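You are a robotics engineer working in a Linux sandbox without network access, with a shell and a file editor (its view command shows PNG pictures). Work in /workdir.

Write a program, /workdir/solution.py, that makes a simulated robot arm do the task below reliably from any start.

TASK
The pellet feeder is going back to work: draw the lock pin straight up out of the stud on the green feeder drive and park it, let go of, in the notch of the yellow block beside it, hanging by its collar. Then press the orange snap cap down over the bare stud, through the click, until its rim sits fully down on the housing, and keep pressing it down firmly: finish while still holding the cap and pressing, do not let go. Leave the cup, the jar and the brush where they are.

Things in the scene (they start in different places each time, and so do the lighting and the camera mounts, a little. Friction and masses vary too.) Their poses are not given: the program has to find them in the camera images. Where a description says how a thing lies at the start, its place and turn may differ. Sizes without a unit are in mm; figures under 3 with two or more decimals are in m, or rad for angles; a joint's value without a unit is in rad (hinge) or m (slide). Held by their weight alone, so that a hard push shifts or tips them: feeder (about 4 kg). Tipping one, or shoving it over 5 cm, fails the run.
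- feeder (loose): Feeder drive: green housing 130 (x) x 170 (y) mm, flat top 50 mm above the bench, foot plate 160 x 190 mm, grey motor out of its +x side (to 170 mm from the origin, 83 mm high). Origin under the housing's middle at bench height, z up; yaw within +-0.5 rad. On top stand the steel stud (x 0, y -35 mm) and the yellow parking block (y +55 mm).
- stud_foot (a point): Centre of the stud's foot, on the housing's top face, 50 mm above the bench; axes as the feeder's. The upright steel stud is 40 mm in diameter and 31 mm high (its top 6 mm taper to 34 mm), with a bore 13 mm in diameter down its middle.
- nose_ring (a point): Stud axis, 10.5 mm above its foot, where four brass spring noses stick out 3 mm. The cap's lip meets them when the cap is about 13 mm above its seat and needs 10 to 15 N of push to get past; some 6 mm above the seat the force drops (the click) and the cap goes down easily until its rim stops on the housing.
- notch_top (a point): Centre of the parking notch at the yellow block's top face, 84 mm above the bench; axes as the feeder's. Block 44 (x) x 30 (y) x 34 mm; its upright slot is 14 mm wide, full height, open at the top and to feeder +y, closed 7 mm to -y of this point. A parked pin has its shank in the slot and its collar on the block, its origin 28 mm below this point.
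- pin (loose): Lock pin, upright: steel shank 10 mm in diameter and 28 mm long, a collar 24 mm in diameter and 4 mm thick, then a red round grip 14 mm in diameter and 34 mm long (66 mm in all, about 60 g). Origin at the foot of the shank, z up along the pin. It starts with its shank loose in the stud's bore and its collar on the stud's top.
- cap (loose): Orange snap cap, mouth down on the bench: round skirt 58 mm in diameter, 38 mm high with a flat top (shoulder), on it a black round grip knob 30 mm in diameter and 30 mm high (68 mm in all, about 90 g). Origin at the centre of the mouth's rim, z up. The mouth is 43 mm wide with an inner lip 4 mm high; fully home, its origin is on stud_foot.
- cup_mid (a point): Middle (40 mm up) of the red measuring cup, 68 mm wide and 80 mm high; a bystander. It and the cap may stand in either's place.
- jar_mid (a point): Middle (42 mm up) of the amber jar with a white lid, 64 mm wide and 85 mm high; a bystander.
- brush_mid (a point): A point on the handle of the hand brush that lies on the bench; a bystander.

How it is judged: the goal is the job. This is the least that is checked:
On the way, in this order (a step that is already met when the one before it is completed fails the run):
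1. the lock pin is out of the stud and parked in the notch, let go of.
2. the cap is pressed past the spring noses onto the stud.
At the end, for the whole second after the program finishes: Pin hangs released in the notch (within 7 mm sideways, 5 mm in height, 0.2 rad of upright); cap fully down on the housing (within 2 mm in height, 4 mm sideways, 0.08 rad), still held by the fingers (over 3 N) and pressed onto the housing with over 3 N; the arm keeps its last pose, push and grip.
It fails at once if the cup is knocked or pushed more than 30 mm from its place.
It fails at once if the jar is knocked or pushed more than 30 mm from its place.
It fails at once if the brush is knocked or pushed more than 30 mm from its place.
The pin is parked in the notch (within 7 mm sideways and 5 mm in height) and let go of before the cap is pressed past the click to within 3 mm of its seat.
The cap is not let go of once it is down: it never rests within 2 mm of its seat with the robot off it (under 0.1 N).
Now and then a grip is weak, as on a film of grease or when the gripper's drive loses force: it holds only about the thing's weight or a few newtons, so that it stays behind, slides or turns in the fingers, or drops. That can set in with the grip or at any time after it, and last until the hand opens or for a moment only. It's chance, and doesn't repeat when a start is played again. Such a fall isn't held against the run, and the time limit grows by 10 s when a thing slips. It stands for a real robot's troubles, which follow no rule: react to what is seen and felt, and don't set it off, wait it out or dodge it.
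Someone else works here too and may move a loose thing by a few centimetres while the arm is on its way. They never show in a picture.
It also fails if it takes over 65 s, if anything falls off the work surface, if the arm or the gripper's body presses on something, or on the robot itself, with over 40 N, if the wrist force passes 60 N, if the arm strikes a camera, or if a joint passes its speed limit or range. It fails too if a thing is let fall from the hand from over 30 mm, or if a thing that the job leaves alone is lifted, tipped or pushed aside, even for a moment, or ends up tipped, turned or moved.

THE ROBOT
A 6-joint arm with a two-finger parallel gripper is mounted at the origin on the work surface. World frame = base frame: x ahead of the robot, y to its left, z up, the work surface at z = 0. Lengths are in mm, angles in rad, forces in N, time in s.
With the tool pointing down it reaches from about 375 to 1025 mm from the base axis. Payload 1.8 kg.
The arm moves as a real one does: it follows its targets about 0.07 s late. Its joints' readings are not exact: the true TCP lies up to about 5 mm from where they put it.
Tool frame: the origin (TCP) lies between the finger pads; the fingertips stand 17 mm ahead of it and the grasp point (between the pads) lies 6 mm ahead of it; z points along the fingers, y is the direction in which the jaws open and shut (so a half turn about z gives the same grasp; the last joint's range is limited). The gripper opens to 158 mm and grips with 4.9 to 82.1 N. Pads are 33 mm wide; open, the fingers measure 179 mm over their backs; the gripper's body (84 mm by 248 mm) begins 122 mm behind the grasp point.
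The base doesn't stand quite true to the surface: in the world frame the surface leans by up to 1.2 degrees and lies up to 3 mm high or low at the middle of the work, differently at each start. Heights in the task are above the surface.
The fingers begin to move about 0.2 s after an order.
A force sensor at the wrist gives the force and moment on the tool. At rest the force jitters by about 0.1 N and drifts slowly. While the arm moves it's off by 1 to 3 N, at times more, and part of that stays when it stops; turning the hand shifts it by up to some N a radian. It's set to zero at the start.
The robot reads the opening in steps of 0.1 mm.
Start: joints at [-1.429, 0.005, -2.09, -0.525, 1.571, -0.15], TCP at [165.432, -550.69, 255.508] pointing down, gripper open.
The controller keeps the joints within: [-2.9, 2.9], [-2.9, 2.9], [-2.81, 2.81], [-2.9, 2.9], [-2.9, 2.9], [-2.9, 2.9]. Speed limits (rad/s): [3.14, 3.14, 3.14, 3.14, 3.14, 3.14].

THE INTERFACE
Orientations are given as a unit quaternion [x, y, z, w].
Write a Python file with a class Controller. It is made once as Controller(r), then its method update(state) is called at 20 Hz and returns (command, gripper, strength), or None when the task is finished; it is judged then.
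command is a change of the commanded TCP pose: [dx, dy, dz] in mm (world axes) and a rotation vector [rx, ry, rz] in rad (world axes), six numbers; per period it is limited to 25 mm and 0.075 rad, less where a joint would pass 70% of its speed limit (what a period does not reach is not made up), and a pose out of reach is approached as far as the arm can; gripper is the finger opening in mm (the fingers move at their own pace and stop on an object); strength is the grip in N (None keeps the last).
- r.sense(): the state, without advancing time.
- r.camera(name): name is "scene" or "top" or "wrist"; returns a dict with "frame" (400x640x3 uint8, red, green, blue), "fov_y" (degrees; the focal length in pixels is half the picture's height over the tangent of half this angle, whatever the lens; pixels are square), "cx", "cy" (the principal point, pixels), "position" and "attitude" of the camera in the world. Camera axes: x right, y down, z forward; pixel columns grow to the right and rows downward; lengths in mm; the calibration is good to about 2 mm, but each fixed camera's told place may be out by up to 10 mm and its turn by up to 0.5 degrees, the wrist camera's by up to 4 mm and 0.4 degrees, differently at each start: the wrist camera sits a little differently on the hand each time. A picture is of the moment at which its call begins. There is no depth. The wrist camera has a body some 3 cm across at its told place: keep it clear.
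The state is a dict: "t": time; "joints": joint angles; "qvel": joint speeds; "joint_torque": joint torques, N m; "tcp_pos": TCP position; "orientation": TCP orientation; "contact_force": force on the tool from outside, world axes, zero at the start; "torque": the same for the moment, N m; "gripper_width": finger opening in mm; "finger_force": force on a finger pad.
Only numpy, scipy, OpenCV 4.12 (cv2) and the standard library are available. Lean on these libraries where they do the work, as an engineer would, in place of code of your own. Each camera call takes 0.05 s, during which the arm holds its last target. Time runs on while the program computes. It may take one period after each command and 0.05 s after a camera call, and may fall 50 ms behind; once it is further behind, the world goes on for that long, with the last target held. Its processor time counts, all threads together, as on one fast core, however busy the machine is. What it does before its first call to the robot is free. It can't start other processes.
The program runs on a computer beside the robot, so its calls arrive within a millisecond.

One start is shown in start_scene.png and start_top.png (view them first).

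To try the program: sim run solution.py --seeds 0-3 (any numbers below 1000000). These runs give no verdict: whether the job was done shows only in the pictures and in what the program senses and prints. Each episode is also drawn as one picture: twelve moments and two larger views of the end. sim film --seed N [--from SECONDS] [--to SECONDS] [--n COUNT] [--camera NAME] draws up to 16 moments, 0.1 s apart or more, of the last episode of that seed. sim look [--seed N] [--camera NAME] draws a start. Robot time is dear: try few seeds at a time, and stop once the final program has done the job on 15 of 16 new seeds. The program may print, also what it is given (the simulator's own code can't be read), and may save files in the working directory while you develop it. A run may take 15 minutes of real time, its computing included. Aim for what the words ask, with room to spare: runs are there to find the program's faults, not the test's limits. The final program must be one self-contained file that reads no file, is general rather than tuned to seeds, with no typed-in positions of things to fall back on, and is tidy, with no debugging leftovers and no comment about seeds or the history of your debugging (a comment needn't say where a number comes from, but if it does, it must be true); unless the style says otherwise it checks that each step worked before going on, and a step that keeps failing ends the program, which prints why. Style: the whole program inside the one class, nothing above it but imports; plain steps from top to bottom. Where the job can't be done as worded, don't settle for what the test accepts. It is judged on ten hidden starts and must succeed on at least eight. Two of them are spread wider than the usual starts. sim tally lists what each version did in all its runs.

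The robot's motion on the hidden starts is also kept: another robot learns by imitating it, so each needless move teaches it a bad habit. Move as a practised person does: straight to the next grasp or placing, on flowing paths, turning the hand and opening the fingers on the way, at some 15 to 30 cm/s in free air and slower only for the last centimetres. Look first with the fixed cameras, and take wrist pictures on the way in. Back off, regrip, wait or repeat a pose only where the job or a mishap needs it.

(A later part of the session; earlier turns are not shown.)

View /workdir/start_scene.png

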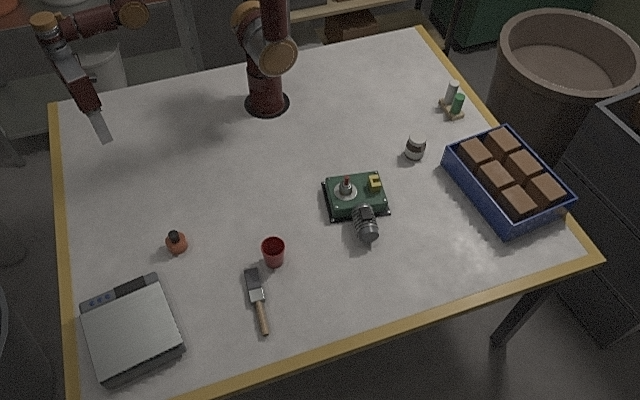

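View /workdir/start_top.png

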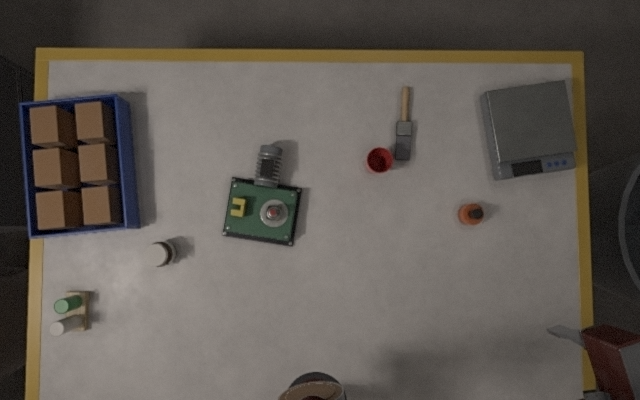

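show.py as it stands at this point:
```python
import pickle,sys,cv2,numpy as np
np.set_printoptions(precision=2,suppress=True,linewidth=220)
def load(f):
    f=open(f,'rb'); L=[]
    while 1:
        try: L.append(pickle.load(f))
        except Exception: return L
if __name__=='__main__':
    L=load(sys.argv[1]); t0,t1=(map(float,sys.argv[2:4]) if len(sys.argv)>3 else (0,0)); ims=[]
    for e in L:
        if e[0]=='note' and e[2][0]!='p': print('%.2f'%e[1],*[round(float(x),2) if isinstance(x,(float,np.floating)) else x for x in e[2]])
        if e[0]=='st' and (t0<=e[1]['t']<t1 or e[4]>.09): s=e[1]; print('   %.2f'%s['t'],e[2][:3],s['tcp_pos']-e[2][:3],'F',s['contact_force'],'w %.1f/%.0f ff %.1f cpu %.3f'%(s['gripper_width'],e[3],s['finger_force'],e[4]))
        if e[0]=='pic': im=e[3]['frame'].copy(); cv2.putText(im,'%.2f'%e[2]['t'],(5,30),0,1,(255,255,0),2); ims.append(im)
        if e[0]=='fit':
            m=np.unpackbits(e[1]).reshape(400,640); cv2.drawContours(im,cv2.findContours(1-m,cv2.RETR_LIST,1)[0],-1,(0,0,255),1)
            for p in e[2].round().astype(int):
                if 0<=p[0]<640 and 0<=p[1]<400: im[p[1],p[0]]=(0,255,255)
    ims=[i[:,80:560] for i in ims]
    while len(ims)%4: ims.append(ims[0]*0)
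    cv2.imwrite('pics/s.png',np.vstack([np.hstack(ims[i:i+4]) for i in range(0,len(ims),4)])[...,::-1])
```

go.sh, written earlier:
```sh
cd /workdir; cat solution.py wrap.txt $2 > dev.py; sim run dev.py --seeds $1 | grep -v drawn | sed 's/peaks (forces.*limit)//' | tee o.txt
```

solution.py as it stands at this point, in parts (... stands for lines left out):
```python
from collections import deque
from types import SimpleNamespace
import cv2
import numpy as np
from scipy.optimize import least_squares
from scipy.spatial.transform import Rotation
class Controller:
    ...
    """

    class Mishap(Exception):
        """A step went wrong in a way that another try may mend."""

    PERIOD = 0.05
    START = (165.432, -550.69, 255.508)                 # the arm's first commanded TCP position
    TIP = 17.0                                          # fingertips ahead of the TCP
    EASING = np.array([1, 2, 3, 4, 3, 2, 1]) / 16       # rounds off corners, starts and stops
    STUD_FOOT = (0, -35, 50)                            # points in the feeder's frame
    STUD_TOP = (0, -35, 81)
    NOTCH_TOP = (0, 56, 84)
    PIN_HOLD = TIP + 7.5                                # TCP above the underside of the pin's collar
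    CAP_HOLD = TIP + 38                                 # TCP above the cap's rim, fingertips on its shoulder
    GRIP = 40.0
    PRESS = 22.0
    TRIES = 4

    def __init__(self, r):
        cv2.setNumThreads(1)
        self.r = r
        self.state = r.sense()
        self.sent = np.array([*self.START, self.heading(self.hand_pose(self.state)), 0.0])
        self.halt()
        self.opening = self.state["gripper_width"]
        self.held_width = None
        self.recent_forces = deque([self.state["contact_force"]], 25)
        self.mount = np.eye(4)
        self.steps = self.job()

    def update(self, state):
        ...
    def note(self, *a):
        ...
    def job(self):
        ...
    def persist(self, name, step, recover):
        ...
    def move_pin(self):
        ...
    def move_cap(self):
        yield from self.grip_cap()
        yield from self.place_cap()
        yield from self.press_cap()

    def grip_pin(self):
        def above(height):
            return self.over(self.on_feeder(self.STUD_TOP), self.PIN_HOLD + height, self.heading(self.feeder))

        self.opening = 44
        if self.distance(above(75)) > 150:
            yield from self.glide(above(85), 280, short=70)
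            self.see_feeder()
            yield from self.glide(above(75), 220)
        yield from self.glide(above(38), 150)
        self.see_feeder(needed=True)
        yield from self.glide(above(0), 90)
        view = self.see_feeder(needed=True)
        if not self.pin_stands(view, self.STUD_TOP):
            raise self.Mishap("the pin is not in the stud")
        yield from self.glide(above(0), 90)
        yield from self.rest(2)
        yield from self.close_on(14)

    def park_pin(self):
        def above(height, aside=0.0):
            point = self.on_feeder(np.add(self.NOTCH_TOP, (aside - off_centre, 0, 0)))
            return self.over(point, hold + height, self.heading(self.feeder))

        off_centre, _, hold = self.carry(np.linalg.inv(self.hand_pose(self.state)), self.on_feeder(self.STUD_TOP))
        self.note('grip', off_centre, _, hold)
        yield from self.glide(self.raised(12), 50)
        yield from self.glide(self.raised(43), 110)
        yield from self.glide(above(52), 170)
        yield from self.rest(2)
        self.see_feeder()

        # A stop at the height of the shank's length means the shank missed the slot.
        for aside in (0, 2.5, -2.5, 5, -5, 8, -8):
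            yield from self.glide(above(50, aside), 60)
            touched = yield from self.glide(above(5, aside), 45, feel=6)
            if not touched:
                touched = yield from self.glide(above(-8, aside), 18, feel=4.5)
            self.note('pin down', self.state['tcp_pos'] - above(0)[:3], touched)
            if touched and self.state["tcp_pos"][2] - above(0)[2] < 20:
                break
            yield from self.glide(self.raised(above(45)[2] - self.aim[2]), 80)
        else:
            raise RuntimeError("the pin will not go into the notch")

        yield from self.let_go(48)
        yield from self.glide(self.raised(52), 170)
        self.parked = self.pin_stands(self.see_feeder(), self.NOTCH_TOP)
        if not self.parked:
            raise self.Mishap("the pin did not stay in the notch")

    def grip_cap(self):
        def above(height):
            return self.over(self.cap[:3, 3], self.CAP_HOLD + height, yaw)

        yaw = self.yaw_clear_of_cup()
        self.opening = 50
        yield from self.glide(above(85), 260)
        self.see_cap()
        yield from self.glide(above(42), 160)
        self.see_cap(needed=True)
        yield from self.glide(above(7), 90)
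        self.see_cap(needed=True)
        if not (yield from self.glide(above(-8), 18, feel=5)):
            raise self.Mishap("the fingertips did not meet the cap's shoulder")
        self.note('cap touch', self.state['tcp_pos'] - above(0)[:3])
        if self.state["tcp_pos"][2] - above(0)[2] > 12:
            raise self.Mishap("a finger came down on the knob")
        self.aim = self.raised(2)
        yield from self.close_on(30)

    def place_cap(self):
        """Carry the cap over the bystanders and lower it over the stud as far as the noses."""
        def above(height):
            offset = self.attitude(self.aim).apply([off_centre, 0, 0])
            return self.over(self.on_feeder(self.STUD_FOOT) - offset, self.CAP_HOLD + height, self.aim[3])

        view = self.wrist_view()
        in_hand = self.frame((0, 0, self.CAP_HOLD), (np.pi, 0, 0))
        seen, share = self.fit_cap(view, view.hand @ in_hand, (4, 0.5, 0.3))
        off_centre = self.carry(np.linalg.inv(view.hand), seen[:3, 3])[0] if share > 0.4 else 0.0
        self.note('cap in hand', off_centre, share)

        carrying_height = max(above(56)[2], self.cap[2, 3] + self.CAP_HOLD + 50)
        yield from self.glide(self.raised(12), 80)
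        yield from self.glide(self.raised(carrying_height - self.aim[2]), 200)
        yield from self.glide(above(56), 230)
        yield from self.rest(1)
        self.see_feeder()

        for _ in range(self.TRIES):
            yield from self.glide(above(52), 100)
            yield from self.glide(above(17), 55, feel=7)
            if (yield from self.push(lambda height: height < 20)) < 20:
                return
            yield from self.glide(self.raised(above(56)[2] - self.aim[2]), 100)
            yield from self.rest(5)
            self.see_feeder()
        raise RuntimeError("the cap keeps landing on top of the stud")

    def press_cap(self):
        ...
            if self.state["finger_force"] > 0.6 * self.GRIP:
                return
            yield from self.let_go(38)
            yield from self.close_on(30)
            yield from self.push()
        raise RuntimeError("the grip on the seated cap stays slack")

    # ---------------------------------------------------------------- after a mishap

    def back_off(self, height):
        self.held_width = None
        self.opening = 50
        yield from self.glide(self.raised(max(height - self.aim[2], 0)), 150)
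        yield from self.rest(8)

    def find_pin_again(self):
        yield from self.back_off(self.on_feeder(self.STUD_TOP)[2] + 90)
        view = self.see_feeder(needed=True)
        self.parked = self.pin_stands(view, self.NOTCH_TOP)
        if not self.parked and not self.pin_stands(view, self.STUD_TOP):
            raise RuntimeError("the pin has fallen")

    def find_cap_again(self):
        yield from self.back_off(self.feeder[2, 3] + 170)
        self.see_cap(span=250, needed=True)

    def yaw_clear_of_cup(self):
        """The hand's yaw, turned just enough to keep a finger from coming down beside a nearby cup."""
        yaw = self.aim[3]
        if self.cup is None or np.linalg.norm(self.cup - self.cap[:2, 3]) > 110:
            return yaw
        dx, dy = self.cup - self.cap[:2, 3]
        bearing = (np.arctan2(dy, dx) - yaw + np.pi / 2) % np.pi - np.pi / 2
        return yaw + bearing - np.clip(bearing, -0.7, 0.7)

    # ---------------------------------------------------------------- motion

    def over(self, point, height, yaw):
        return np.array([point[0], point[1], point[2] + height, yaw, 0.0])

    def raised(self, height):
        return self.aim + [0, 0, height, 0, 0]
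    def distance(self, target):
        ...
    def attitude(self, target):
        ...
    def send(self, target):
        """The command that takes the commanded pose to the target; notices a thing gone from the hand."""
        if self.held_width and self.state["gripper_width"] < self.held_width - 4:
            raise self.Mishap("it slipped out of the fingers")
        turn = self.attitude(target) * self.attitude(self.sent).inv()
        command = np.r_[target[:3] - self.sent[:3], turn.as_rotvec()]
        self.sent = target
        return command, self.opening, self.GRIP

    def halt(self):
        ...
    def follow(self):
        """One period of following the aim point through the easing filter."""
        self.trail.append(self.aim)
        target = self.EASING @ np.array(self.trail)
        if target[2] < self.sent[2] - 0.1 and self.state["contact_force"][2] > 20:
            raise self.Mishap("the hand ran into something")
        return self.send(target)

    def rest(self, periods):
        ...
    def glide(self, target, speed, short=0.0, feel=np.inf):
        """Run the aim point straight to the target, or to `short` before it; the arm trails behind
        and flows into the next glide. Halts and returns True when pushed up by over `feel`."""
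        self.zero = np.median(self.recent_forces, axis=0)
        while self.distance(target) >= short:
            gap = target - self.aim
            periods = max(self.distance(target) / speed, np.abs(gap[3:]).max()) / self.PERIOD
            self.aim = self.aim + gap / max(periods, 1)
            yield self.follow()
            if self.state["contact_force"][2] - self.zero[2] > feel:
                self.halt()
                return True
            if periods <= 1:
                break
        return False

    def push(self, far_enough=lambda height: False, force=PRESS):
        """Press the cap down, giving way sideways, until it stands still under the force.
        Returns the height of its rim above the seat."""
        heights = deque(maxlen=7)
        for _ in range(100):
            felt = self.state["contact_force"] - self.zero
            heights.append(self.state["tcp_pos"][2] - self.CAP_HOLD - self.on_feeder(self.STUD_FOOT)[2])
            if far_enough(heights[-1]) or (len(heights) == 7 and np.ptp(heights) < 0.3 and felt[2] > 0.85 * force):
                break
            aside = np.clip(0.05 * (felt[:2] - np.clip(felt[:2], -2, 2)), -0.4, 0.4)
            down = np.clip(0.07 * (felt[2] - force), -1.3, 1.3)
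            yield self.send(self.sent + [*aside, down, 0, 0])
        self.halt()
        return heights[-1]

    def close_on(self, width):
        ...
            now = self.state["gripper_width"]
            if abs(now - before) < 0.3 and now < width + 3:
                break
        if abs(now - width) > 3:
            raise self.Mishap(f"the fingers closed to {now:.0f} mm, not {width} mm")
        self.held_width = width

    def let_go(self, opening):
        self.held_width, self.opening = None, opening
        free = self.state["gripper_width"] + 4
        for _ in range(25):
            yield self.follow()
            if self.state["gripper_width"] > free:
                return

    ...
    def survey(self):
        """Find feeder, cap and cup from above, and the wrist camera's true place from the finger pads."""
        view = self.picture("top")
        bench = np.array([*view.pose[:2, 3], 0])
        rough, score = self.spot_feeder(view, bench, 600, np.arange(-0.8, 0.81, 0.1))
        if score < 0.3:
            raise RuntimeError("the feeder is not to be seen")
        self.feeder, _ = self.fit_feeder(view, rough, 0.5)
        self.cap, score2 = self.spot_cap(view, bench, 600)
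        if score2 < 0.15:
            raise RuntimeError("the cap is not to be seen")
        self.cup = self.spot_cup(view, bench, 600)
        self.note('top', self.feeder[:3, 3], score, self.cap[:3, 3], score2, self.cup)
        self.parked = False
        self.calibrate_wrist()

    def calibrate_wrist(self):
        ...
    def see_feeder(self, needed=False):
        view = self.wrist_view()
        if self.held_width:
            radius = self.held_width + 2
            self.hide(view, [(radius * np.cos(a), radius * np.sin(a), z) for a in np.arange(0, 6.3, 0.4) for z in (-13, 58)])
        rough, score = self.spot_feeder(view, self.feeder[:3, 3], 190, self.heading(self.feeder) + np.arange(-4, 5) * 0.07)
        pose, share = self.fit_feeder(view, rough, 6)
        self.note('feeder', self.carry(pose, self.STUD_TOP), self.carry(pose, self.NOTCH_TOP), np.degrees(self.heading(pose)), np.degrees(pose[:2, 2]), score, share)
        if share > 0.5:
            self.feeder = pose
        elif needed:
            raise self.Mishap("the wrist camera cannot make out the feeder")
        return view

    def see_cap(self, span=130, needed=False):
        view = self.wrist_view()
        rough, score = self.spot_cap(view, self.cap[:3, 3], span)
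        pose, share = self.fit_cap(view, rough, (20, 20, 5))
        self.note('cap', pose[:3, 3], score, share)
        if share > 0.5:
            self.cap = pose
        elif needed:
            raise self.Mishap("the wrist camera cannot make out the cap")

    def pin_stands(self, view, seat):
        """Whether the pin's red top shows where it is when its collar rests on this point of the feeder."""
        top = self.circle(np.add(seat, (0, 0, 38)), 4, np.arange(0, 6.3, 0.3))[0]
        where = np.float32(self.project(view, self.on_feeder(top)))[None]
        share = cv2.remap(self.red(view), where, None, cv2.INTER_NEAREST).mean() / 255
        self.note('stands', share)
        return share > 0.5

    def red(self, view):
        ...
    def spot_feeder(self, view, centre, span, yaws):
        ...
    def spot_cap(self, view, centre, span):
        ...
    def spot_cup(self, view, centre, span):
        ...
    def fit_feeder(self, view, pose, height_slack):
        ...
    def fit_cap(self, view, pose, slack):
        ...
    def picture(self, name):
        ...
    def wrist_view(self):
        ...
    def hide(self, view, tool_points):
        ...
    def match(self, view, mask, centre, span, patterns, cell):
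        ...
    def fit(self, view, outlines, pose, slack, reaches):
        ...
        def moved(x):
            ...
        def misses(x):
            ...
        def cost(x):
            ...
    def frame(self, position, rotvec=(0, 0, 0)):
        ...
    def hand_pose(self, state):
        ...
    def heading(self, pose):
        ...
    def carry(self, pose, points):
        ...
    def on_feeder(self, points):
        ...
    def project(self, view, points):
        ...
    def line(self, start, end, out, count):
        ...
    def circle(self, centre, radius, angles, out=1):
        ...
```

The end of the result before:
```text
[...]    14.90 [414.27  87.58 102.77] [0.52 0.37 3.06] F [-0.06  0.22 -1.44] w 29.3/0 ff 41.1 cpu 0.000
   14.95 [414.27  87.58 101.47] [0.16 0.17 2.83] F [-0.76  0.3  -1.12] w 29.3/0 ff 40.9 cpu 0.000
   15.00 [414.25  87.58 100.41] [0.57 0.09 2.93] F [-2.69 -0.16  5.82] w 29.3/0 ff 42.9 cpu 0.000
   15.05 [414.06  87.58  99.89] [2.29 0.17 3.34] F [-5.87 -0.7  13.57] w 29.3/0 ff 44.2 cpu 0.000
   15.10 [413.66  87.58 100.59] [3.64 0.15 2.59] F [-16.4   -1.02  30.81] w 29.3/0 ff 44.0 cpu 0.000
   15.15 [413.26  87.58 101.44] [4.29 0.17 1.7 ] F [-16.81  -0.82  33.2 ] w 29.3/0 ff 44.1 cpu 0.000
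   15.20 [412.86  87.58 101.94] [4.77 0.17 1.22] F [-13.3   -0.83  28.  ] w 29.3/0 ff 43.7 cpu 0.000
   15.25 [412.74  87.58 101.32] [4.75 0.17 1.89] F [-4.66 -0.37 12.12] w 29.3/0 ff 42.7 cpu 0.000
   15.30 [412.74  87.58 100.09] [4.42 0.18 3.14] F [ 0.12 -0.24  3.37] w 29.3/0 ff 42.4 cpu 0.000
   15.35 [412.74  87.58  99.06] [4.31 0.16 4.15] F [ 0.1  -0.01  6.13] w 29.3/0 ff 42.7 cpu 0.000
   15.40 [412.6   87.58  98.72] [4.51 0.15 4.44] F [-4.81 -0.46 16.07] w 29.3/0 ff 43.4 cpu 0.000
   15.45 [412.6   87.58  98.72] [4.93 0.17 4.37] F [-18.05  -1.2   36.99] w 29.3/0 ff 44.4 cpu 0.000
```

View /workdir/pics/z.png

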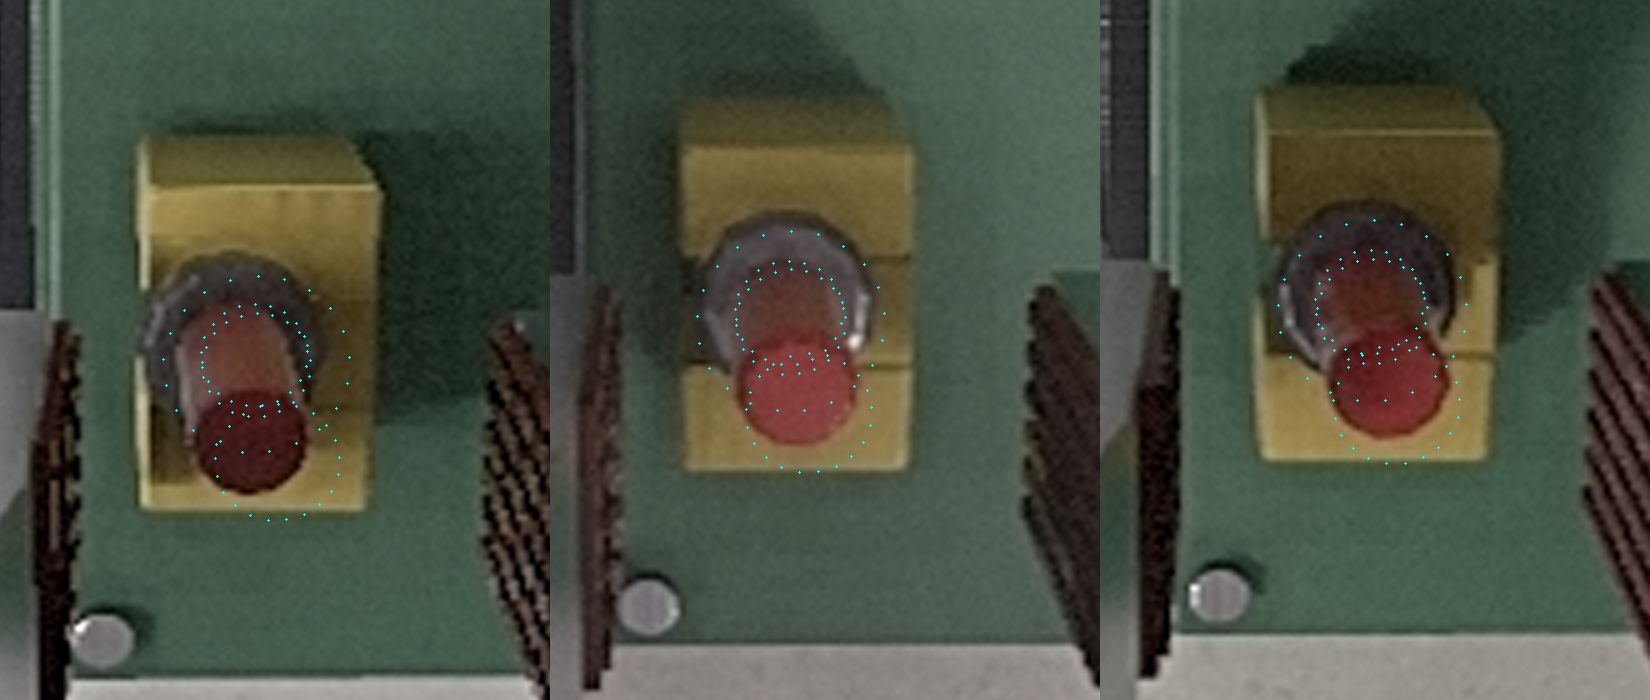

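```bash
cd /workdir; python3 - <<'E'
s=open('solution.py').read()
def rep(a,b):
    global s
    assert a in s,a
    s=s.replace(a,b)
rep("NOTCH_TOP = (0, 56, 84)","NOTCH_TOP = (0, 55, 84)")
rep("PRESS = 22.0","PRESS = 21.0")
rep('''        yield from self.rest(2)
        self.see_feeder()

        # A stop''','''        yield from self.follow_feeder(lambda: above(52))

        # A stop''')
rep('''        yield from self.rest(1)
        self.see_feeder()
''','''        yield from self.follow_feeder(lambda: above(56))
''')
rep('''    # ---------------------------------------------------------------- after a mishap
''','''    def follow_feeder(self, hover):
        """Look on arrival; keep the close-up fit of the feeder unless someone has moved it."""
        yield from self.rest(2)
        known = self.feeder
        self.see_feeder()
        points = [self.STUD_TOP, self.NOTCH_TOP]
        if np.abs(self.on_feeder(points) - self.carry(known, points))[:, :2].max() < 4:
            self.feeder = known
        else:
            yield from self.glide(hover(), 150)
            yield from self.rest(6)
            self.see_feeder()

    # ---------------------------------------------------------------- after a mishap
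''')
rep('''self.parked = self.pin_stands(self.see_feeder(), self.NOTCH_TOP)''','''self.parked = self.pin_stands(self.wrist_view(), self.NOTCH_TOP)''')
rep('''            down = np.clip(0.07 * (felt[2] - force), -1.3, 1.3)
            yield self.send(self.sent + [*aside, down, 0, 0])''','''            down = np.clip(0.05 * (force - felt[2]), 0, 1.0 if heights[-1] > 3.5 else 0.6)
            relief = 0.1 * (felt[2] > force + 8)
            yield self.send(self.sent + [*aside, relief - down, 0, 0])''')
rep("felt[2] > 0.85 * force","felt[2] > 0.8 * force")
rep('''        top = self.circle(np.add(seat, (0, 0, 38)), 4, np.arange(0, 6.3, 0.3))[0]
''','''        top = np.vstack([self.circle(np.add(seat, (0, 0, 38)), r, np.arange(0, 6.3, 0.3))[0] for r in (2, 4, 6, 8)])
''')
rep("return share > 0.5","return share > 0.25")
rep("feel=4.5","feel=4")
rep("above(-8, aside), 18","above(-8, aside), 15")
rep("above(5, aside), 45","above(4, aside), 45")
open('solution.py','w').write(s)
E
bash go.sh 10-17; for f in $(grep -o 'd/run.*pkl' o.txt); do echo $f; python3 show.py $f | grep -E 'top|stands|down|touch|seat|hand|cpu'; done
```

```text
seed 10: ran (16.15 s)
  : {'wrist_N': 20.51, 'joint_speed': 0.21}
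  printed:
    d/run_222230471_25879.pkl
    Pin parked, cap home and held down at 14.8 s.
seed 11: ran (16.3 s)
  : {'wrist_N': 20.2, 'joint_speed': 0.28}
  printed:
    d/run_222230331_25883.pkl
    Pin parked, cap home and held down at 15.0 s.
seed 12: ran (18.85 s)
  : {'wrist_N': 19.27, 'joint_speed': 0.24}
  printed:
    d/run_222230437_25885.pkl
    Pin parked, cap home and held down at 17.6 s.
seed 13: ran (19.1 s)
  : {'wrist_N': 18.93, 'joint_speed': 0.21}; upsets: ['cap was moved 32 mm at 1.4 s']
  printed:
    d/run_222230555_25884.pkl
    Pin parked, cap home and held down at 17.8 s.
seed 14: ran (18.15 s)
  : {'wrist_N': 16.56, 'joint_speed': 0.21}
  printed:
    d/run_222243962_28581.pkl
    Pin parked, cap home and held down at 16.9 s.
seed 15: ran (18.1 s)
  : {'wrist_N': 18.55, 'joint_speed': 0.28}
  printed:
    d/run_222245318_28649.pkl
    Pin parked, cap home and held down at 16.8 s.
seed 16: ran (15.85 s)
  : {'wrist_N': 19.3, 'joint_speed': 0.19}; upsets: ['cap was moved 20 mm at 1.6 s']
  printed:
    d/run_222246157_28674.pkl
    Pin parked, cap home and held down at 14.6 s.
seed 17: ran (18.75 s)
  : {'wrist_N': 21.02, 'joint_speed': 0.24}
  printed:
    d/run_222246793_28785.pkl
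    Pin parked, cap home and held down at 17.4 s.
8 run
d/run_222230471_25879.pkl
0.00 top [503.17  22.44   0.13] 0.82 [ 470.3  -222.13    0.  ] 0.66 [ 593.3  -188.13]
3.25 stands 0.73
6.85 pin down [1.45 0.16 0.22] True
7.45 stands 0.56
10.20 cap touch [ 0.43 -0.31  0.53]
10.60 cap in hand -0.68 0.85
14.85 seat 1.91 [-3.96  1.22 17.53] 47.25
d/run_222230331_25883.pkl
0.00 top [522.73 -26.08   0.15] 0.81 [ 363.34 -212.63    0.  ] 0.75 [ 542.34 -274.63]
3.25 stands 0.7
6.80 pin down [ 0.42  0.22 -0.  ] True
7.40 stands 0.67
10.25 cap touch [ 0.86 -0.86  0.74]
10.65 cap in hand -1.16 0.82
15.00 seat 2.88 [-4.62  2.15 17.9 ] 44.63
d/run_222230437_25885.pkl
0.00 top [594.1  199.67   0.13] 0.8 [ 402.58 -253.69    0.  ] 0.82 [ 556.58 -223.69]
3.95 stands 0.73
7.50 pin down [ 0.25  0.38 -0.01] True
8.10 stands 0.65
11.55 cap touch [ 0.72 -1.36  3.42]
11.95 cap in hand 1.64 0.79
17.55 seat 1.42 [-5.86 -0.32 18.09] 46.22
d/run_222230555_25884.pkl
0.00 top [599.94 205.91  -0.21] 0.77 [ 494.94 -262.83    0.  ] 0.69 [ 603.94 -230.83]
3.95 stands 0.69
7.55 pin down [1.04 0.71 0.23] True
8.15 stands 0.52
11.85 cap touch [ 0.45 -0.11 -0.2 ]
12.25 cap in hand -1.0 0.82
17.80 seat 1.2 [-5.47 -1.81 18.45] 47.25
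d/run_222243962_28581.pkl
0.00 top [673.81 165.61   0.12] 0.77 [ 507.42 -107.25    0.  ] 0.9 [ 618.42 -210.25]
4.10 stands 0.76
7.65 pin down [ 0.1   0.51 -0.12] True
8.25 stands 0.67
11.30 cap touch [ 1.33 -0.47 -0.49]
11.70 cap in hand -0.78 0.51
16.85 seat 1.6 [-4.39  0.88 17.3 ] 45.1
d/run_222245318_28649.pkl
0.00 top [504.79 187.13   0.09] 0.8 [ 385.41 -192.14    0.  ] 0.58 [ 584.41 -166.14]
3.80 stands 0.79
7.40 pin down [1.27 0.66 0.26] True
8.00 stands 0.67
11.45 cap touch [ 1.05 -0.63  0.68]
11.85 cap in hand -1.18 0.49
16.80 seat 1.96 [-5.68 -3.23 19.29] 47.69
d/run_222246157_28674.pkl
0.00 top [565.73  -6.49   0.07] 0.78 [ 527.01 -165.11    0.  ] 0.87 [ 595.01 -271.11]
3.35 stands 0.7
6.95 pin down [ 0.18  0.38 -0.94] True
7.55 stands 0.57
10.20 cap touch [ 1.34 -0.94 -0.04]
10.60 cap in hand -0.89 0.71
14.55 seat 3.17 [-4.43  2.06 18.17] 47.56
d/run_222246793_28785.pkl
0.00 top [529.58 203.67   0.18] 0.78 [ 389.52 -248.62    0.  ] 0.48 [ 573.52 -172.62]
3.85 stands 0.74
7.45 pin down [1.24 0.69 0.47] True
8.05 stands 0.62
11.70 cap touch [ 1.23 -0.55  1.56]
12.10 cap in hand -0.64 0.97
17.45 seat 1.52 [-8.04 -2.91 20.82] 45.52
```

```bash
cd /workdir; python3 show.py d/run_222230437_25885.pkl 13.7 18 | awk '!/^   /||NR%2' | tail -48; ls -t pics | head -9
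```

```bash
cd /workdir; cp $(ls -t pics/film_*_12.png | head -1) pics/last.png
```

View /workdir/pics/last.png

```text
5.85 feeder [583.14 163.97  83.71] [611.91 249.18  88.3 ] -18.71 [-1.26 -0.64] 0.7 0.94
7.50 pin down [ 0.25  0.38 -0.01] True
8.10 stands 0.65
10.25 cap [ 403.15 -268.55    0.46] 0.54 0.9
10.60 cap [ 403.27 -268.79   -1.02] 0.75 1.02
11.10 cap [ 404.08 -268.82    0.8 ] 0.5 0.95
11.55 cap touch [ 0.72 -1.36  3.42]
11.95 cap in hand 1.64 0.79
   13.75 [491.51 -56.29 162.77] [-13.69 -25.38  -1.05] F [ 0.7  -1.66 -0.62] w 29.3/0 ff 43.4 cpu 0.000
   13.85 [500.31 -35.03 162.77] [-13.75 -25.57  -1.16] F [-0.37 -1.    0.18] w 29.3/0 ff 43.4 cpu 0.001
   13.95 [509.11 -13.78 162.77] [-13.71 -25.79  -1.22] F [ 0.05 -0.17 -0.52] w 29.3/0 ff 43.4 cpu 0.000
   14.05 [517.91   7.47 162.77] [-13.57 -26.04  -1.23] F [ 1.45 -0.76 -0.33] w 29.3/0 ff 43.4 cpu 0.000
   14.15 [526.7   28.72 162.77] [-13.27 -26.32  -1.13] F [ 1.02  0.72 -1.04] w 29.3/0 ff 43.4 cpu 0.000
   14.25 [535.5   49.97 162.77] [-12.76 -26.58  -0.91] F [ 1.32 -1.36 -0.85] w 29.3/0 ff 43.4 cpu 0.000
   14.35 [544.3   71.22 162.77] [-12.67 -26.79  -0.98] F [-0.22 -1.53 -1.06] w 29.3/0 ff 43.4 cpu 0.000
   14.45 [553.09  92.47 162.77] [-12.65 -26.98  -1.15] F [ 0.12  0.39 -2.37] w 29.3/0 ff 43.4 cpu 0.000
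   14.55 [561.89 113.72 162.77] [-12.5  -27.18  -1.22] F [ 0.87 -0.06 -2.34] w 29.3/0 ff 43.4 cpu 0.000
   14.65 [570.61 134.79 162.77] [-12.32 -27.19  -1.35] F [-0.78  1.56 -1.55] w 29.3/0 ff 43.4 cpu 0.000
   14.75 [577.92 152.45 162.77] [-10.78 -23.88  -1.48] F [ 0.24  0.88 -1.63] w 29.3/0 ff 43.4 cpu 0.000
14.80 feeder [583.45 163.03  84.09] [612.57 248.2   86.86] -18.92 [-1.49  0.66] 0.63 0.88
   14.80 [580.36 158.34 162.52] [ -9.07 -19.84  -1.28] F [-0.16  1.54 -0.74] w 29.3/0 ff 43.4 cpu 0.020
   14.95 [582.44 163.38 160.58] [ -4.32 -10.95   0.79] F [-0.78 -6.05 -1.43] w 29.3/0 ff 43.4 cpu 0.000
   15.05 [582.64 163.85 156.08] [-1.73 -1.38  4.26] F [-0.83  1.94 -0.6 ] w 29.3/0 ff 43.4 cpu 0.000
   15.15 [582.64 163.85 150.52] [-2.14 -1.55  4.51] F [-1.96 -0.73 -2.4 ] w 29.3/0 ff 43.4 cpu 0.000
   15.25 [582.64 163.85 145.02] [ 1.65 -0.34  7.59] F [ 0.44 -0.1  -0.53] w 29.3/0 ff 43.4 cpu 0.000
   15.35 [582.64 163.85 139.52] [ 1.73 -0.1   7.4 ] F [ 0.22 -0.75 -1.3 ] w 29.3/0 ff 43.4 cpu 0.000
   15.45 [582.64 163.85 134.02] [ 0.1  -0.09  5.81] F [-0.56  0.07 -2.13] w 29.3/0 ff 43.4 cpu 0.000
   15.55 [582.64 163.85 130.32] [0.33 0.12 4.23] F [-0.03 -0.37 -0.91] w 29.3/0 ff 43.4 cpu 0.000
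   15.65 [582.64 163.85 128.32] [-0.47 -0.03  1.13] F [-0.07 -0.44 -1.46] w 29.3/0 ff 43.4 cpu 0.000
   15.75 [582.64 163.85 126.32] [-0.02  0.27  1.93] F [ 0.11  0.04 -1.33] w 29.3/0 ff 43.4 cpu 0.000
   15.85 [582.64 163.85 124.32] [0.71 0.08 2.78] F [-0.   -0.21 -1.05] w 29.3/0 ff 43.4 cpu 0.000
   15.95 [582.64 163.85 122.32] [0.13 0.05 2.3 ] F [-0.31 -0.61 -1.04] w 29.3/0 ff 43.4 cpu 0.000
   16.05 [582.64 163.85 120.32] [0.1  0.04 2.24] F [ 0.07 -0.42 -1.06] w 29.3/0 ff 43.4 cpu 0.000
   16.15 [582.64 163.85 118.51] [ 0.68 -0.17  2.67] F [-2.16 -1.13  4.12] w 29.3/0 ff 42.1 cpu 0.000
   16.25 [582.35 163.85 117.47] [ 1.49 -0.18  2.82] F [-5.51 -1.39 10.62] w 29.3/0 ff 43.5 cpu 0.000
   16.35 [582.04 163.85 116.5 ] [ 1.88 -0.16  3.02] F [-5.1  -1.41 10.35] w 29.3/0 ff 43.2 cpu 0.000
   16.45 [581.73 163.85 115.59] [ 2.2  -0.18  3.34] F [-4.9  -1.41 10.48] w 29.3/0 ff 43.1 cpu 0.000
   16.55 [581.29 163.85 114.94] [ 2.74 -0.23  3.63] F [-6.82 -1.7  14.23] w 29.3/0 ff 44.3 cpu 0.000
   16.65 [580.95 163.85 114.2 ] [ 3.01 -0.2   3.84] F [-5.37 -1.41 12.78] w 29.3/0 ff 43.7 cpu 0.000
   16.75 [580.66 163.85 113.42] [ 3.19 -0.15  4.16] F [-4.79 -1.36 11.74] w 29.3/0 ff 43.1 cpu 0.000
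   16.85 [580.6  163.85 112.16] [ 2.64 -0.13  3.98] F [-1.11 -0.71  5.7 ] w 29.3/0 ff 42.1 cpu 0.000
   16.95 [580.68 163.85 110.16] [ 1.48 -0.24  3.26] F [ 3.3   0.32 -2.96] w 29.3/0 ff 43.5 cpu 0.000
   17.05 [580.97 163.85 108.16] [ 1.04 -0.26  2.79] F [ 3.98 -0.37 -2.18] w 29.3/0 ff 43.3 cpu 0.000
   17.15 [580.97 163.85 106.96] [ 0.07 -0.02  1.43] F [-1.7  -0.89  4.26] w 29.3/0 ff 44.8 cpu 0.000
   17.25 [580.86 163.85 105.84] [1.15 0.39 2.48] F [-3.01 -0.24  8.7 ] w 29.3/0 ff 45.1 cpu 0.000
   17.35 [580.75 163.85 104.79] [2.05 0.6  3.46] F [-3.32 -0.28 10.5 ] w 29.3/0 ff 45.6 cpu 0.000
   17.45 [580.55 163.85 104.07] [3.08 0.77 4.15] F [-4.15 -0.4  13.57] w 29.3/0 ff 46.1 cpu 0.000
17.55 seat 1.42 [-5.86 -0.32 18.09] 46.22
s.png
film_31_17.png
film_31_16.png
film_31_15.png
film_31_14.png
film_31_13.png
film_31_12.png
film_31_11.png
film_31_10.png
```

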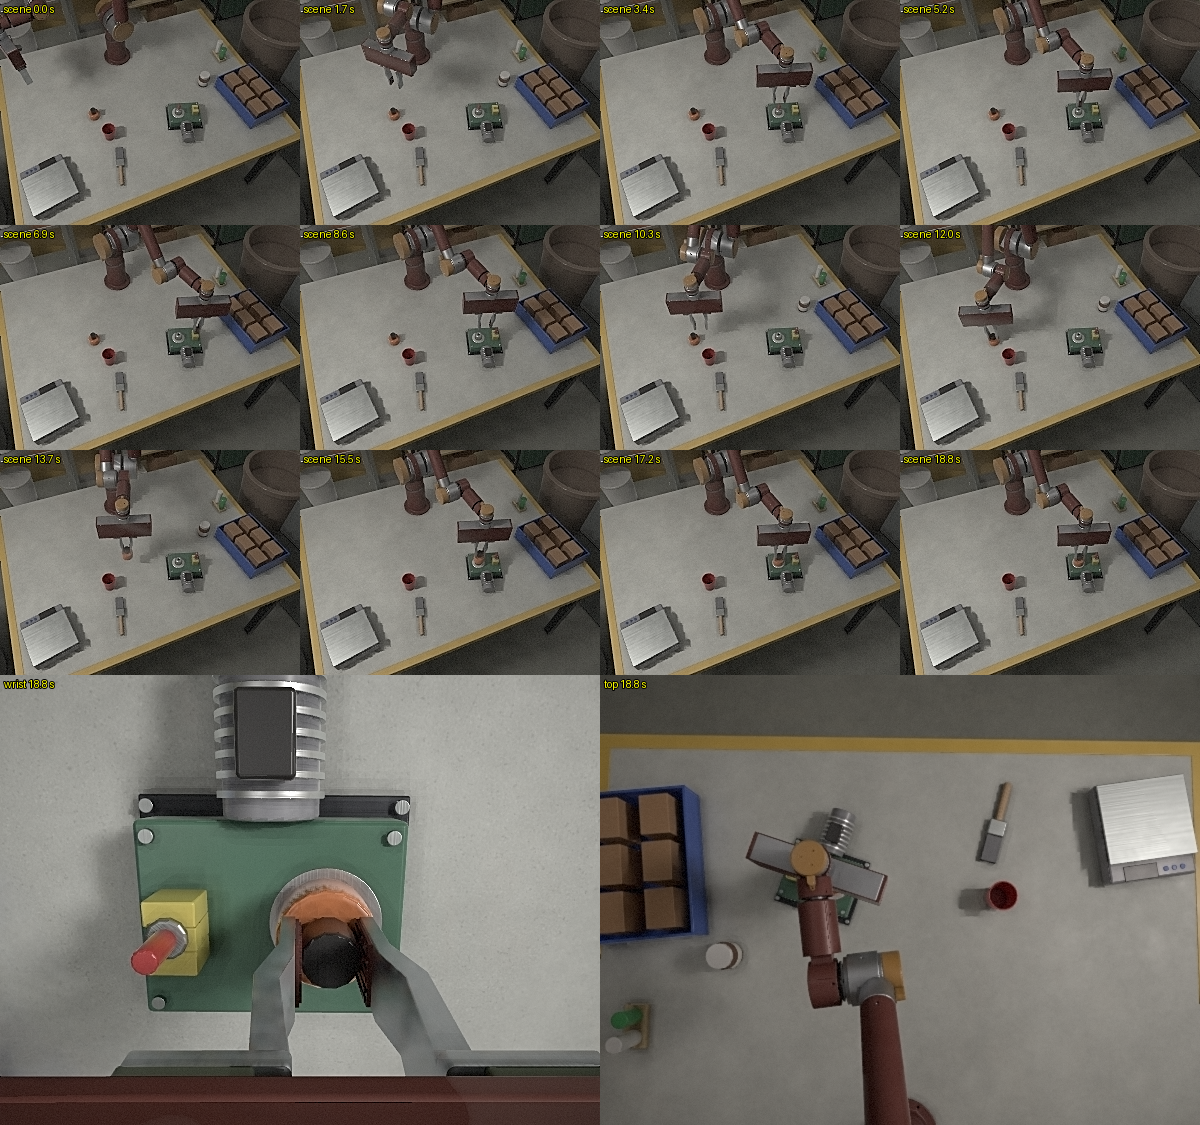

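```bash
cd /workdir; python3 - <<'E'
from show import *
import glob
for f in sorted(glob.glob('d/run_*')+glob.glob('old/run_*')):
    S=[e for e in load(f) if e[0]=='st']; q=np.array([e[1]['joints'] for e in S]); r=[np.hypot(*e[2][:2]) for e in S]
    ff=[e[1]['finger_force'] for e in S if e[3]==0 and (abs(e[1]['gripper_width']-13.1)<.3 or abs(e[1]['gripper_width']-29.3)<.3)]
    print(int(min(r)),q[:,2].min().round(2),q[:,5].min().round(2),q[:,5].max().round(2),round(min(ff)),round(max(e[4] for e in S),3),end=' | ')
E
python3 - <<'E'
s=open('/workdir/solution.py').read()
def rep(a,b):
    global s
    assert a in s,a
    s=s.replace(a,b)
def between(a,b,new):
    global s
    i=s.index(a); j=s.index(b,i); s=s[:i]+new+s[j:]
rep("    TIP = 17.0 ","    INNER_REACH = 385.0                                 # paths keep this far from the base axis\n    TIP = 17.0 ")
rep('''        self.opening = self.state["gripper_width"]
''','''        self.opening, self.strength = self.state["gripper_width"], self.GRIP
''')
rep("return command, self.opening, self.GRIP","return command, self.opening, self.strength")
rep('''        yield from self.place_cap()
        yield from self.press_cap()
''','''        x, y, z = self.cap[:3, 3] - self.on_feeder(self.STUD_FOOT)
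        if np.hypot(x, y) > 6 or z > 22:                    # a dropped cap may sit on the stud already
            yield from self.carry_cap()
        yield from self.press_cap()
''')
rep('''        yield from self.close_on(14)
''','''        yield from self.grasp(14)
''')
rep('''        self.aim = self.raised(2)
        yield from self.close_on(30)
''','''        self.aim = self.raised(2)
        yield from self.grasp(30)
''')
rep("above(0)[2] < 20:","above(0)[2] < 22:")
between("    def place_cap","    def follow_feeder",'''    def carry_cap(self):
        """Lift the cap clear of the bystanders, carry it over and start it on the stud."""
        self.see_cap_in_hand()
        clear_height = max(self.over_stud(56)[2], self.cap[2, 3] + self.CAP_HOLD + 50)
        yield from self.glide(self.raised(12), 80)
        yield from self.glide(self.raised(clear_height - self.aim[2]), 200)
        yield from self.glide(self.over_stud(56), 240)
        yield from self.follow_feeder(lambda: self.over_stud(56))
        yield from self.glide(self.over_stud(17), 55, feel=7)

    def press_cap(self):
        """Push through the click and leave the arm pressing, the knob firmly gripped."""
        for _ in range(self.TRIES):
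            yield from self.push(self.PRESS)
            if self.cap_height() > self.SEATED:
                # If the cap has slid down in the fingers, a light grip brings their tips back to its shoulder.
                self.strength = 5
                yield from self.rest(6)
                yield from self.push(self.PRESS)
                self.strength = self.GRIP
                yield from self.rest(6)
            if self.SEATED < self.cap_height() < 22:
                yield from self.push(1.5 * self.PRESS)
            self.note('seat', self.cap_height(), self.state['contact_force'] - self.zero, self.state['finger_force'])
            if self.cap_height() <= self.SEATED:
                break
            print(f"The cap stops {self.cap_height():.0f} mm above its seat; lining it up afresh.")
            yield from self.glide(self.raised(self.over_stud(56)[2] - self.aim[2]), 100)
            yield from self.rest(8)
            self.see_feeder()
            self.see_cap_in_hand()
            yield from self.glide(self.over_stud(54), 60)
            yield from self.glide(self.over_stud(17), 55, feel=7)
        else:
            raise RuntimeError("the cap will not go down over the stud")

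        if self.grip_is_slack():                            # the fingertips keep pressing on the shoulder meanwhile
            yield from self.grasp(30)
            yield from self.push(self.PRESS)
        if self.state["contact_force"][2] - self.zero[2] < 0.5 * self.PRESS:
            raise RuntimeError("the cap is down but not under pressure")

    def over_stud(self, height):
        """The hand target that holds the cap's rim this high above its seat."""
        offset = self.attitude(self.aim).apply([self.cap_off_centre, 0, 0])
        return self.over(self.on_feeder(self.STUD_FOOT) - offset, self.CAP_HOLD + height, self.aim[3])

    def cap_height(self):
        return self.state["tcp_pos"][2] - self.CAP_HOLD - self.on_feeder(self.STUD_FOOT)[2]

''')
rep("    GRIP = 40.0\n","    SEATED = 6.0                                        # below this height the cap is past the click\n    GRIP = 40.0\n")
between("    def back_off","    def yaw_clear",'''    def back_off(self, height):
        """Open the hand, rise, and draw back so that the wrist camera sees past the fingers."""
        self.held_width, self.opening, self.strength = None, 50, self.GRIP
        yield from self.glide(self.raised(max(self.feeder[2, 3] + height - self.aim[2], 0)), 180)
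        yield from self.rest(8)

    def find_pin_again(self):
        yield from self.back_off(170)
        view = self.see_feeder(needed=True)
        self.parked = self.pin_stands(view, self.NOTCH_TOP)
        if not self.parked and not self.pin_stands(view, self.STUD_TOP):
            raise RuntimeError("the pin has fallen and stands neither in the stud nor in the notch")

    def find_cap_again(self):
        """Look for the cap standing near the hand: on the bench, the housing, the noses or the stud."""
        yield from self.back_off(210)
        view = self.wrist_view()
        sightings = []
        for level in self.feeder[2, 3] + np.array([0, 50, 63, 81]):
            rough, _ = self.spot_cap(view, np.array([*self.aim[:2], level]), 250)
            sightings.append(self.fit_cap(view, rough, (20, 20, 3)))
        self.note('sightings', *[(p[:3, 3], round(s, 2)) for p, s in sightings])
        pose, share = max(sightings, key=lambda sighting: sighting[1])
        if share < 0.6:
            raise RuntimeError("no standing cap is to be seen")
        self.cap = pose

''')
rep('''"""Open the hand, rise, and draw back so that the wrist camera sees past the fingers."""
        self.held_width, self.opening, self.strength = None, 50, self.GRIP''','''"""Open the hand wide enough to see past the fingers and rise to this height above the bench."""
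        self.held_width, self.opening, self.strength = None, opening, self.GRIP''')
rep("def back_off(self, height)","def back_off(self, height, opening)"); rep("back_off(170)","back_off(170, 44)"); rep("back_off(210)","back_off(210, 50)")
rep('''        """Open the hand wide enough to see past the fingers and rise to this height above the bench."""
        self.held_width, self.opening, self.strength = None, opening, self.GRIP
''','''        """Rise to this height above the bench, then open the hand wide enough to see past the fingers."""
        self.held_width, self.opening, self.strength = None, 50, self.GRIP
''')
rep('''180)
        yield from self.rest(8)''','''180)
        self.opening = opening
        yield from self.rest(11)''')
rep("back_off(210, 50)","back_off(210, 110)")
rep('''            raise self.Mishap("the hand ran into something")''','''            if self.held_width:
                raise RuntimeError("the thing in the hand ran into something")
            raise self.Mishap("the hand ran into something")''')
rep('''            self.aim = self.aim + gap / max(periods, 1)
''','''            self.aim = self.aim + gap / max(periods, 1)
            self.aim[:2] *= max(1, min(self.INNER_REACH, np.hypot(*target[:2])) / np.hypot(*self.aim[:2]))
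''')
between("    def push(","    def let_go",'''    def push(self, force):
        """Press the cap down, giving way sideways, until it stands still under the force."""
        heights = deque(maxlen=7)
        for _ in range(120):
            felt = self.state["contact_force"] - self.zero
            heights.append(self.cap_height())
            if len(heights) == heights.maxlen and np.ptp(heights) < 0.3 and felt[2] > 0.8 * force:
                break
            aside = np.clip(0.05 * (felt[:2] - np.clip(felt[:2], -2, 2)), -0.4, 0.4)
            down = np.clip(0.05 * (force - felt[2]), 0, 1.0 if heights[-1] > 4 else 0.6)
            relief = 0.1 * (felt[2] > force + 8)
            yield self.send(self.sent + [*aside, relief - down, 0, 0])
        self.halt()

    def grip_is_slack(self):
        return self.state["finger_force"] < 0.5 * self.GRIP

    def grasp(self, width):
        """Close on a thing of this width; a slack grip is opened a little and taken again."""
        for _ in range(self.TRIES):
            if self.opening == 0:
                yield from self.let_go(width + 10)
            self.opening = 0
            for period in range(30):
                yield self.follow()
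                if period > 5 and not self.grip_is_slack():
                    break
            if abs(self.state["gripper_width"] - width) > 4 and not self.grip_is_slack():
                raise self.Mishap(f"the fingers closed to {self.state['gripper_width']:.0f} mm, not {width} mm")
            if self.state["gripper_width"] < width - 4:
                raise self.Mishap("the fingers closed on nothing")
            if not self.grip_is_slack():
                self.held_width = width
                return
        raise RuntimeError("the grip stays slack")

''')
rep("    def see_cap(self, span=130, needed=False):","    def see_cap(self, needed=False):")
rep("self.cap[:3, 3], span)\n        pose","self.cap[:3, 3], 130)\n        pose")
rep('''    def pin_stands''','''    def see_cap_in_hand(self):
        """The jaws centre the cap one way; measure how far it sits off the pads' middle the other way."""
        view = self.wrist_view()
        seen, share = self.fit_cap(view, view.hand @ self.frame((0, 0, self.CAP_HOLD), (np.pi, 0, 0)), (5, 0.5, 0.3))
        self.cap_off_centre = self.carry(np.linalg.inv(view.hand), seen[:3, 3])[0] if share > 0.3 else 0.0
        self.note('cap in hand', self.cap_off_centre, share)

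    def pin_stands''')
rep('''        self.mount = np.eye(4)
''','''        self.zero = self.state["contact_force"]
        self.mount = np.eye(4)
        self.feeder = self.cap = self.cup = None
        self.parked = False
        self.cap_off_centre = 0.0
''')
rep('''        self.parked = False
        self.calibrate_wrist()''','''        self.calibrate_wrist()''')
rep('''            yield from self.glide(self.raised(above(45)[2] - self.aim[2]), 80)
''','''            yield from self.glide(self.raised(above(48)[2] - self.aim[2]), 80)
''')
open('/workdir/solution.py','w').write(s)
E
cat > inj1.txt <<'E'

# test faults: pin stays behind once; pin aimed 4 mm off; cap stays behind once; cap dropped over the stud
_B2 = Controller
class Controller(_B2):
    ev = {}
    def update(self, st):
        c = super().update(st)
        if c is None: return c
        cmd, g, f = c; z = st['tcp_pos'][2]; ev = self.ev
        for w in (14, 30):
            if self.held_width == w and w not in ev:
                ev[w] = z; ev['on'] = w; ev['wait'] = 0
        if ev.get('on'):
            w = ev['on']
            if z > ev[w] + 34: ev['on'] = None
            else: g = w + 3
        if self.held_width == 30 and not ev.get('on') and 'drop' not in ev and np.hypot(*(st['tcp_pos']-self.on_feeder(self.STUD_FOOT))[:2]) < 5 and self.cap_height() < 52: ev['drop'] = st['t']
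        if 'drop' in ev and st['t'] - ev['drop'] < .3: g = 36
        return cmd, g, f
    def grasp(self, width):
        return super().grasp(width)
    def park_pin(self):
        self.NOTCH_TOP = (4.0, 55, 84); yield from super().park_pin()
E
sed -i 's/^    def grasp(self, width):\n        return super().grasp(width)//' inj1.txt; echo; bash go.sh 10-11 inj1.txt; for f in $(grep -o 'd/run.*pkl' o.txt); do echo $f; python3 show.py $f | grep -vE 'feeder'; done
```

```text
479 -2.34 -0.3 0.2 40 0.055 | 355 -2.61 -0.56 0.14 40 0.05 | 358 -2.57 -0.16 0.71 40 0.053 | 422 -2.61 -0.15 0.7 40 0.051 | 423 -2.62 -0.5 0.13 40 0.072 | 419 -2.49 -0.45 0.58 40 0.07 | 426 -2.46 -0.25 0.33 40 0.068 | 422 -2.45 -0.48 0.51 40 0.069 | 465 -2.39 -0.75 -0.15 40 0.048 | 380 -2.61 -0.21 0.72 40 0.055 | 467 -2.37 -0.28 0.11 40 0.061 | 394 -2.51 -0.62 0.42 40 0.057 | 441 -2.42 -1.07 -0.15 40 0.059 | 358 -2.57 -0.16 0.71 40 0.058 | 355 -2.62 -0.56 0.15 40 0.069 | 422 -2.61 -0.15 0.7 40 0.068 | 479 -2.33 -0.31 0.21 40 0.065 | 452 -2.39 -0.25 0.17 40 0.055 | 466 -2.36 -0.15 0.41 40 0.06 | 451 -2.4 -0.29 0.26 40 0.067 | 434 -2.43 -0.8 -0.11 40 0.061 | 
seed 10: ran (6.8 s)
  : {'wrist_N': 9.84, 'joint_speed': 0.21}
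  printed:
    d/run_222354324_3921.pkl
    Mishap at 4.8 s while parking the pin: it slipped out of the fingers.
    Stopped at 5.5 s: the pin has fallen and stands neither in the stud nor in the notch.
seed 11: ran (6.8 s)
  : {'wrist_N': 9.53, 'joint_speed': 0.2}
  printed:
    d/run_222354316_3922.pkl
    Mishap at 4.8 s while parking the pin: it slipped out of the fingers.
    Stopped at 5.5 s: the pin has fallen and stands neither in the stud nor in the notch.
2 run
d/run_222354324_3921.pkl
0.00 top [503.17  22.44   0.13] 0.82 [ 470.3  -222.13    0.  ] 0.66 [ 593.3  -188.13]
0.00 mount [ 0.71  2.3  -2.2 ] 1.0
3.25 stands 0.73
3.80 grip -0.57 -0.05 25.07
5.45 stands 0.0
5.45 stands 0.04
d/run_222354316_3922.pkl
0.00 top [522.73 -26.08   0.15] 0.81 [ 363.34 -212.63    0.  ] 0.75 [ 542.34 -274.63]
0.00 mount [ 1.81 -1.93 -1.69] 1.0
3.25 stands 0.7
3.80 grip -0.19 -0.39 24.44
5.45 stands 0.0
5.45 stands 0.18
```

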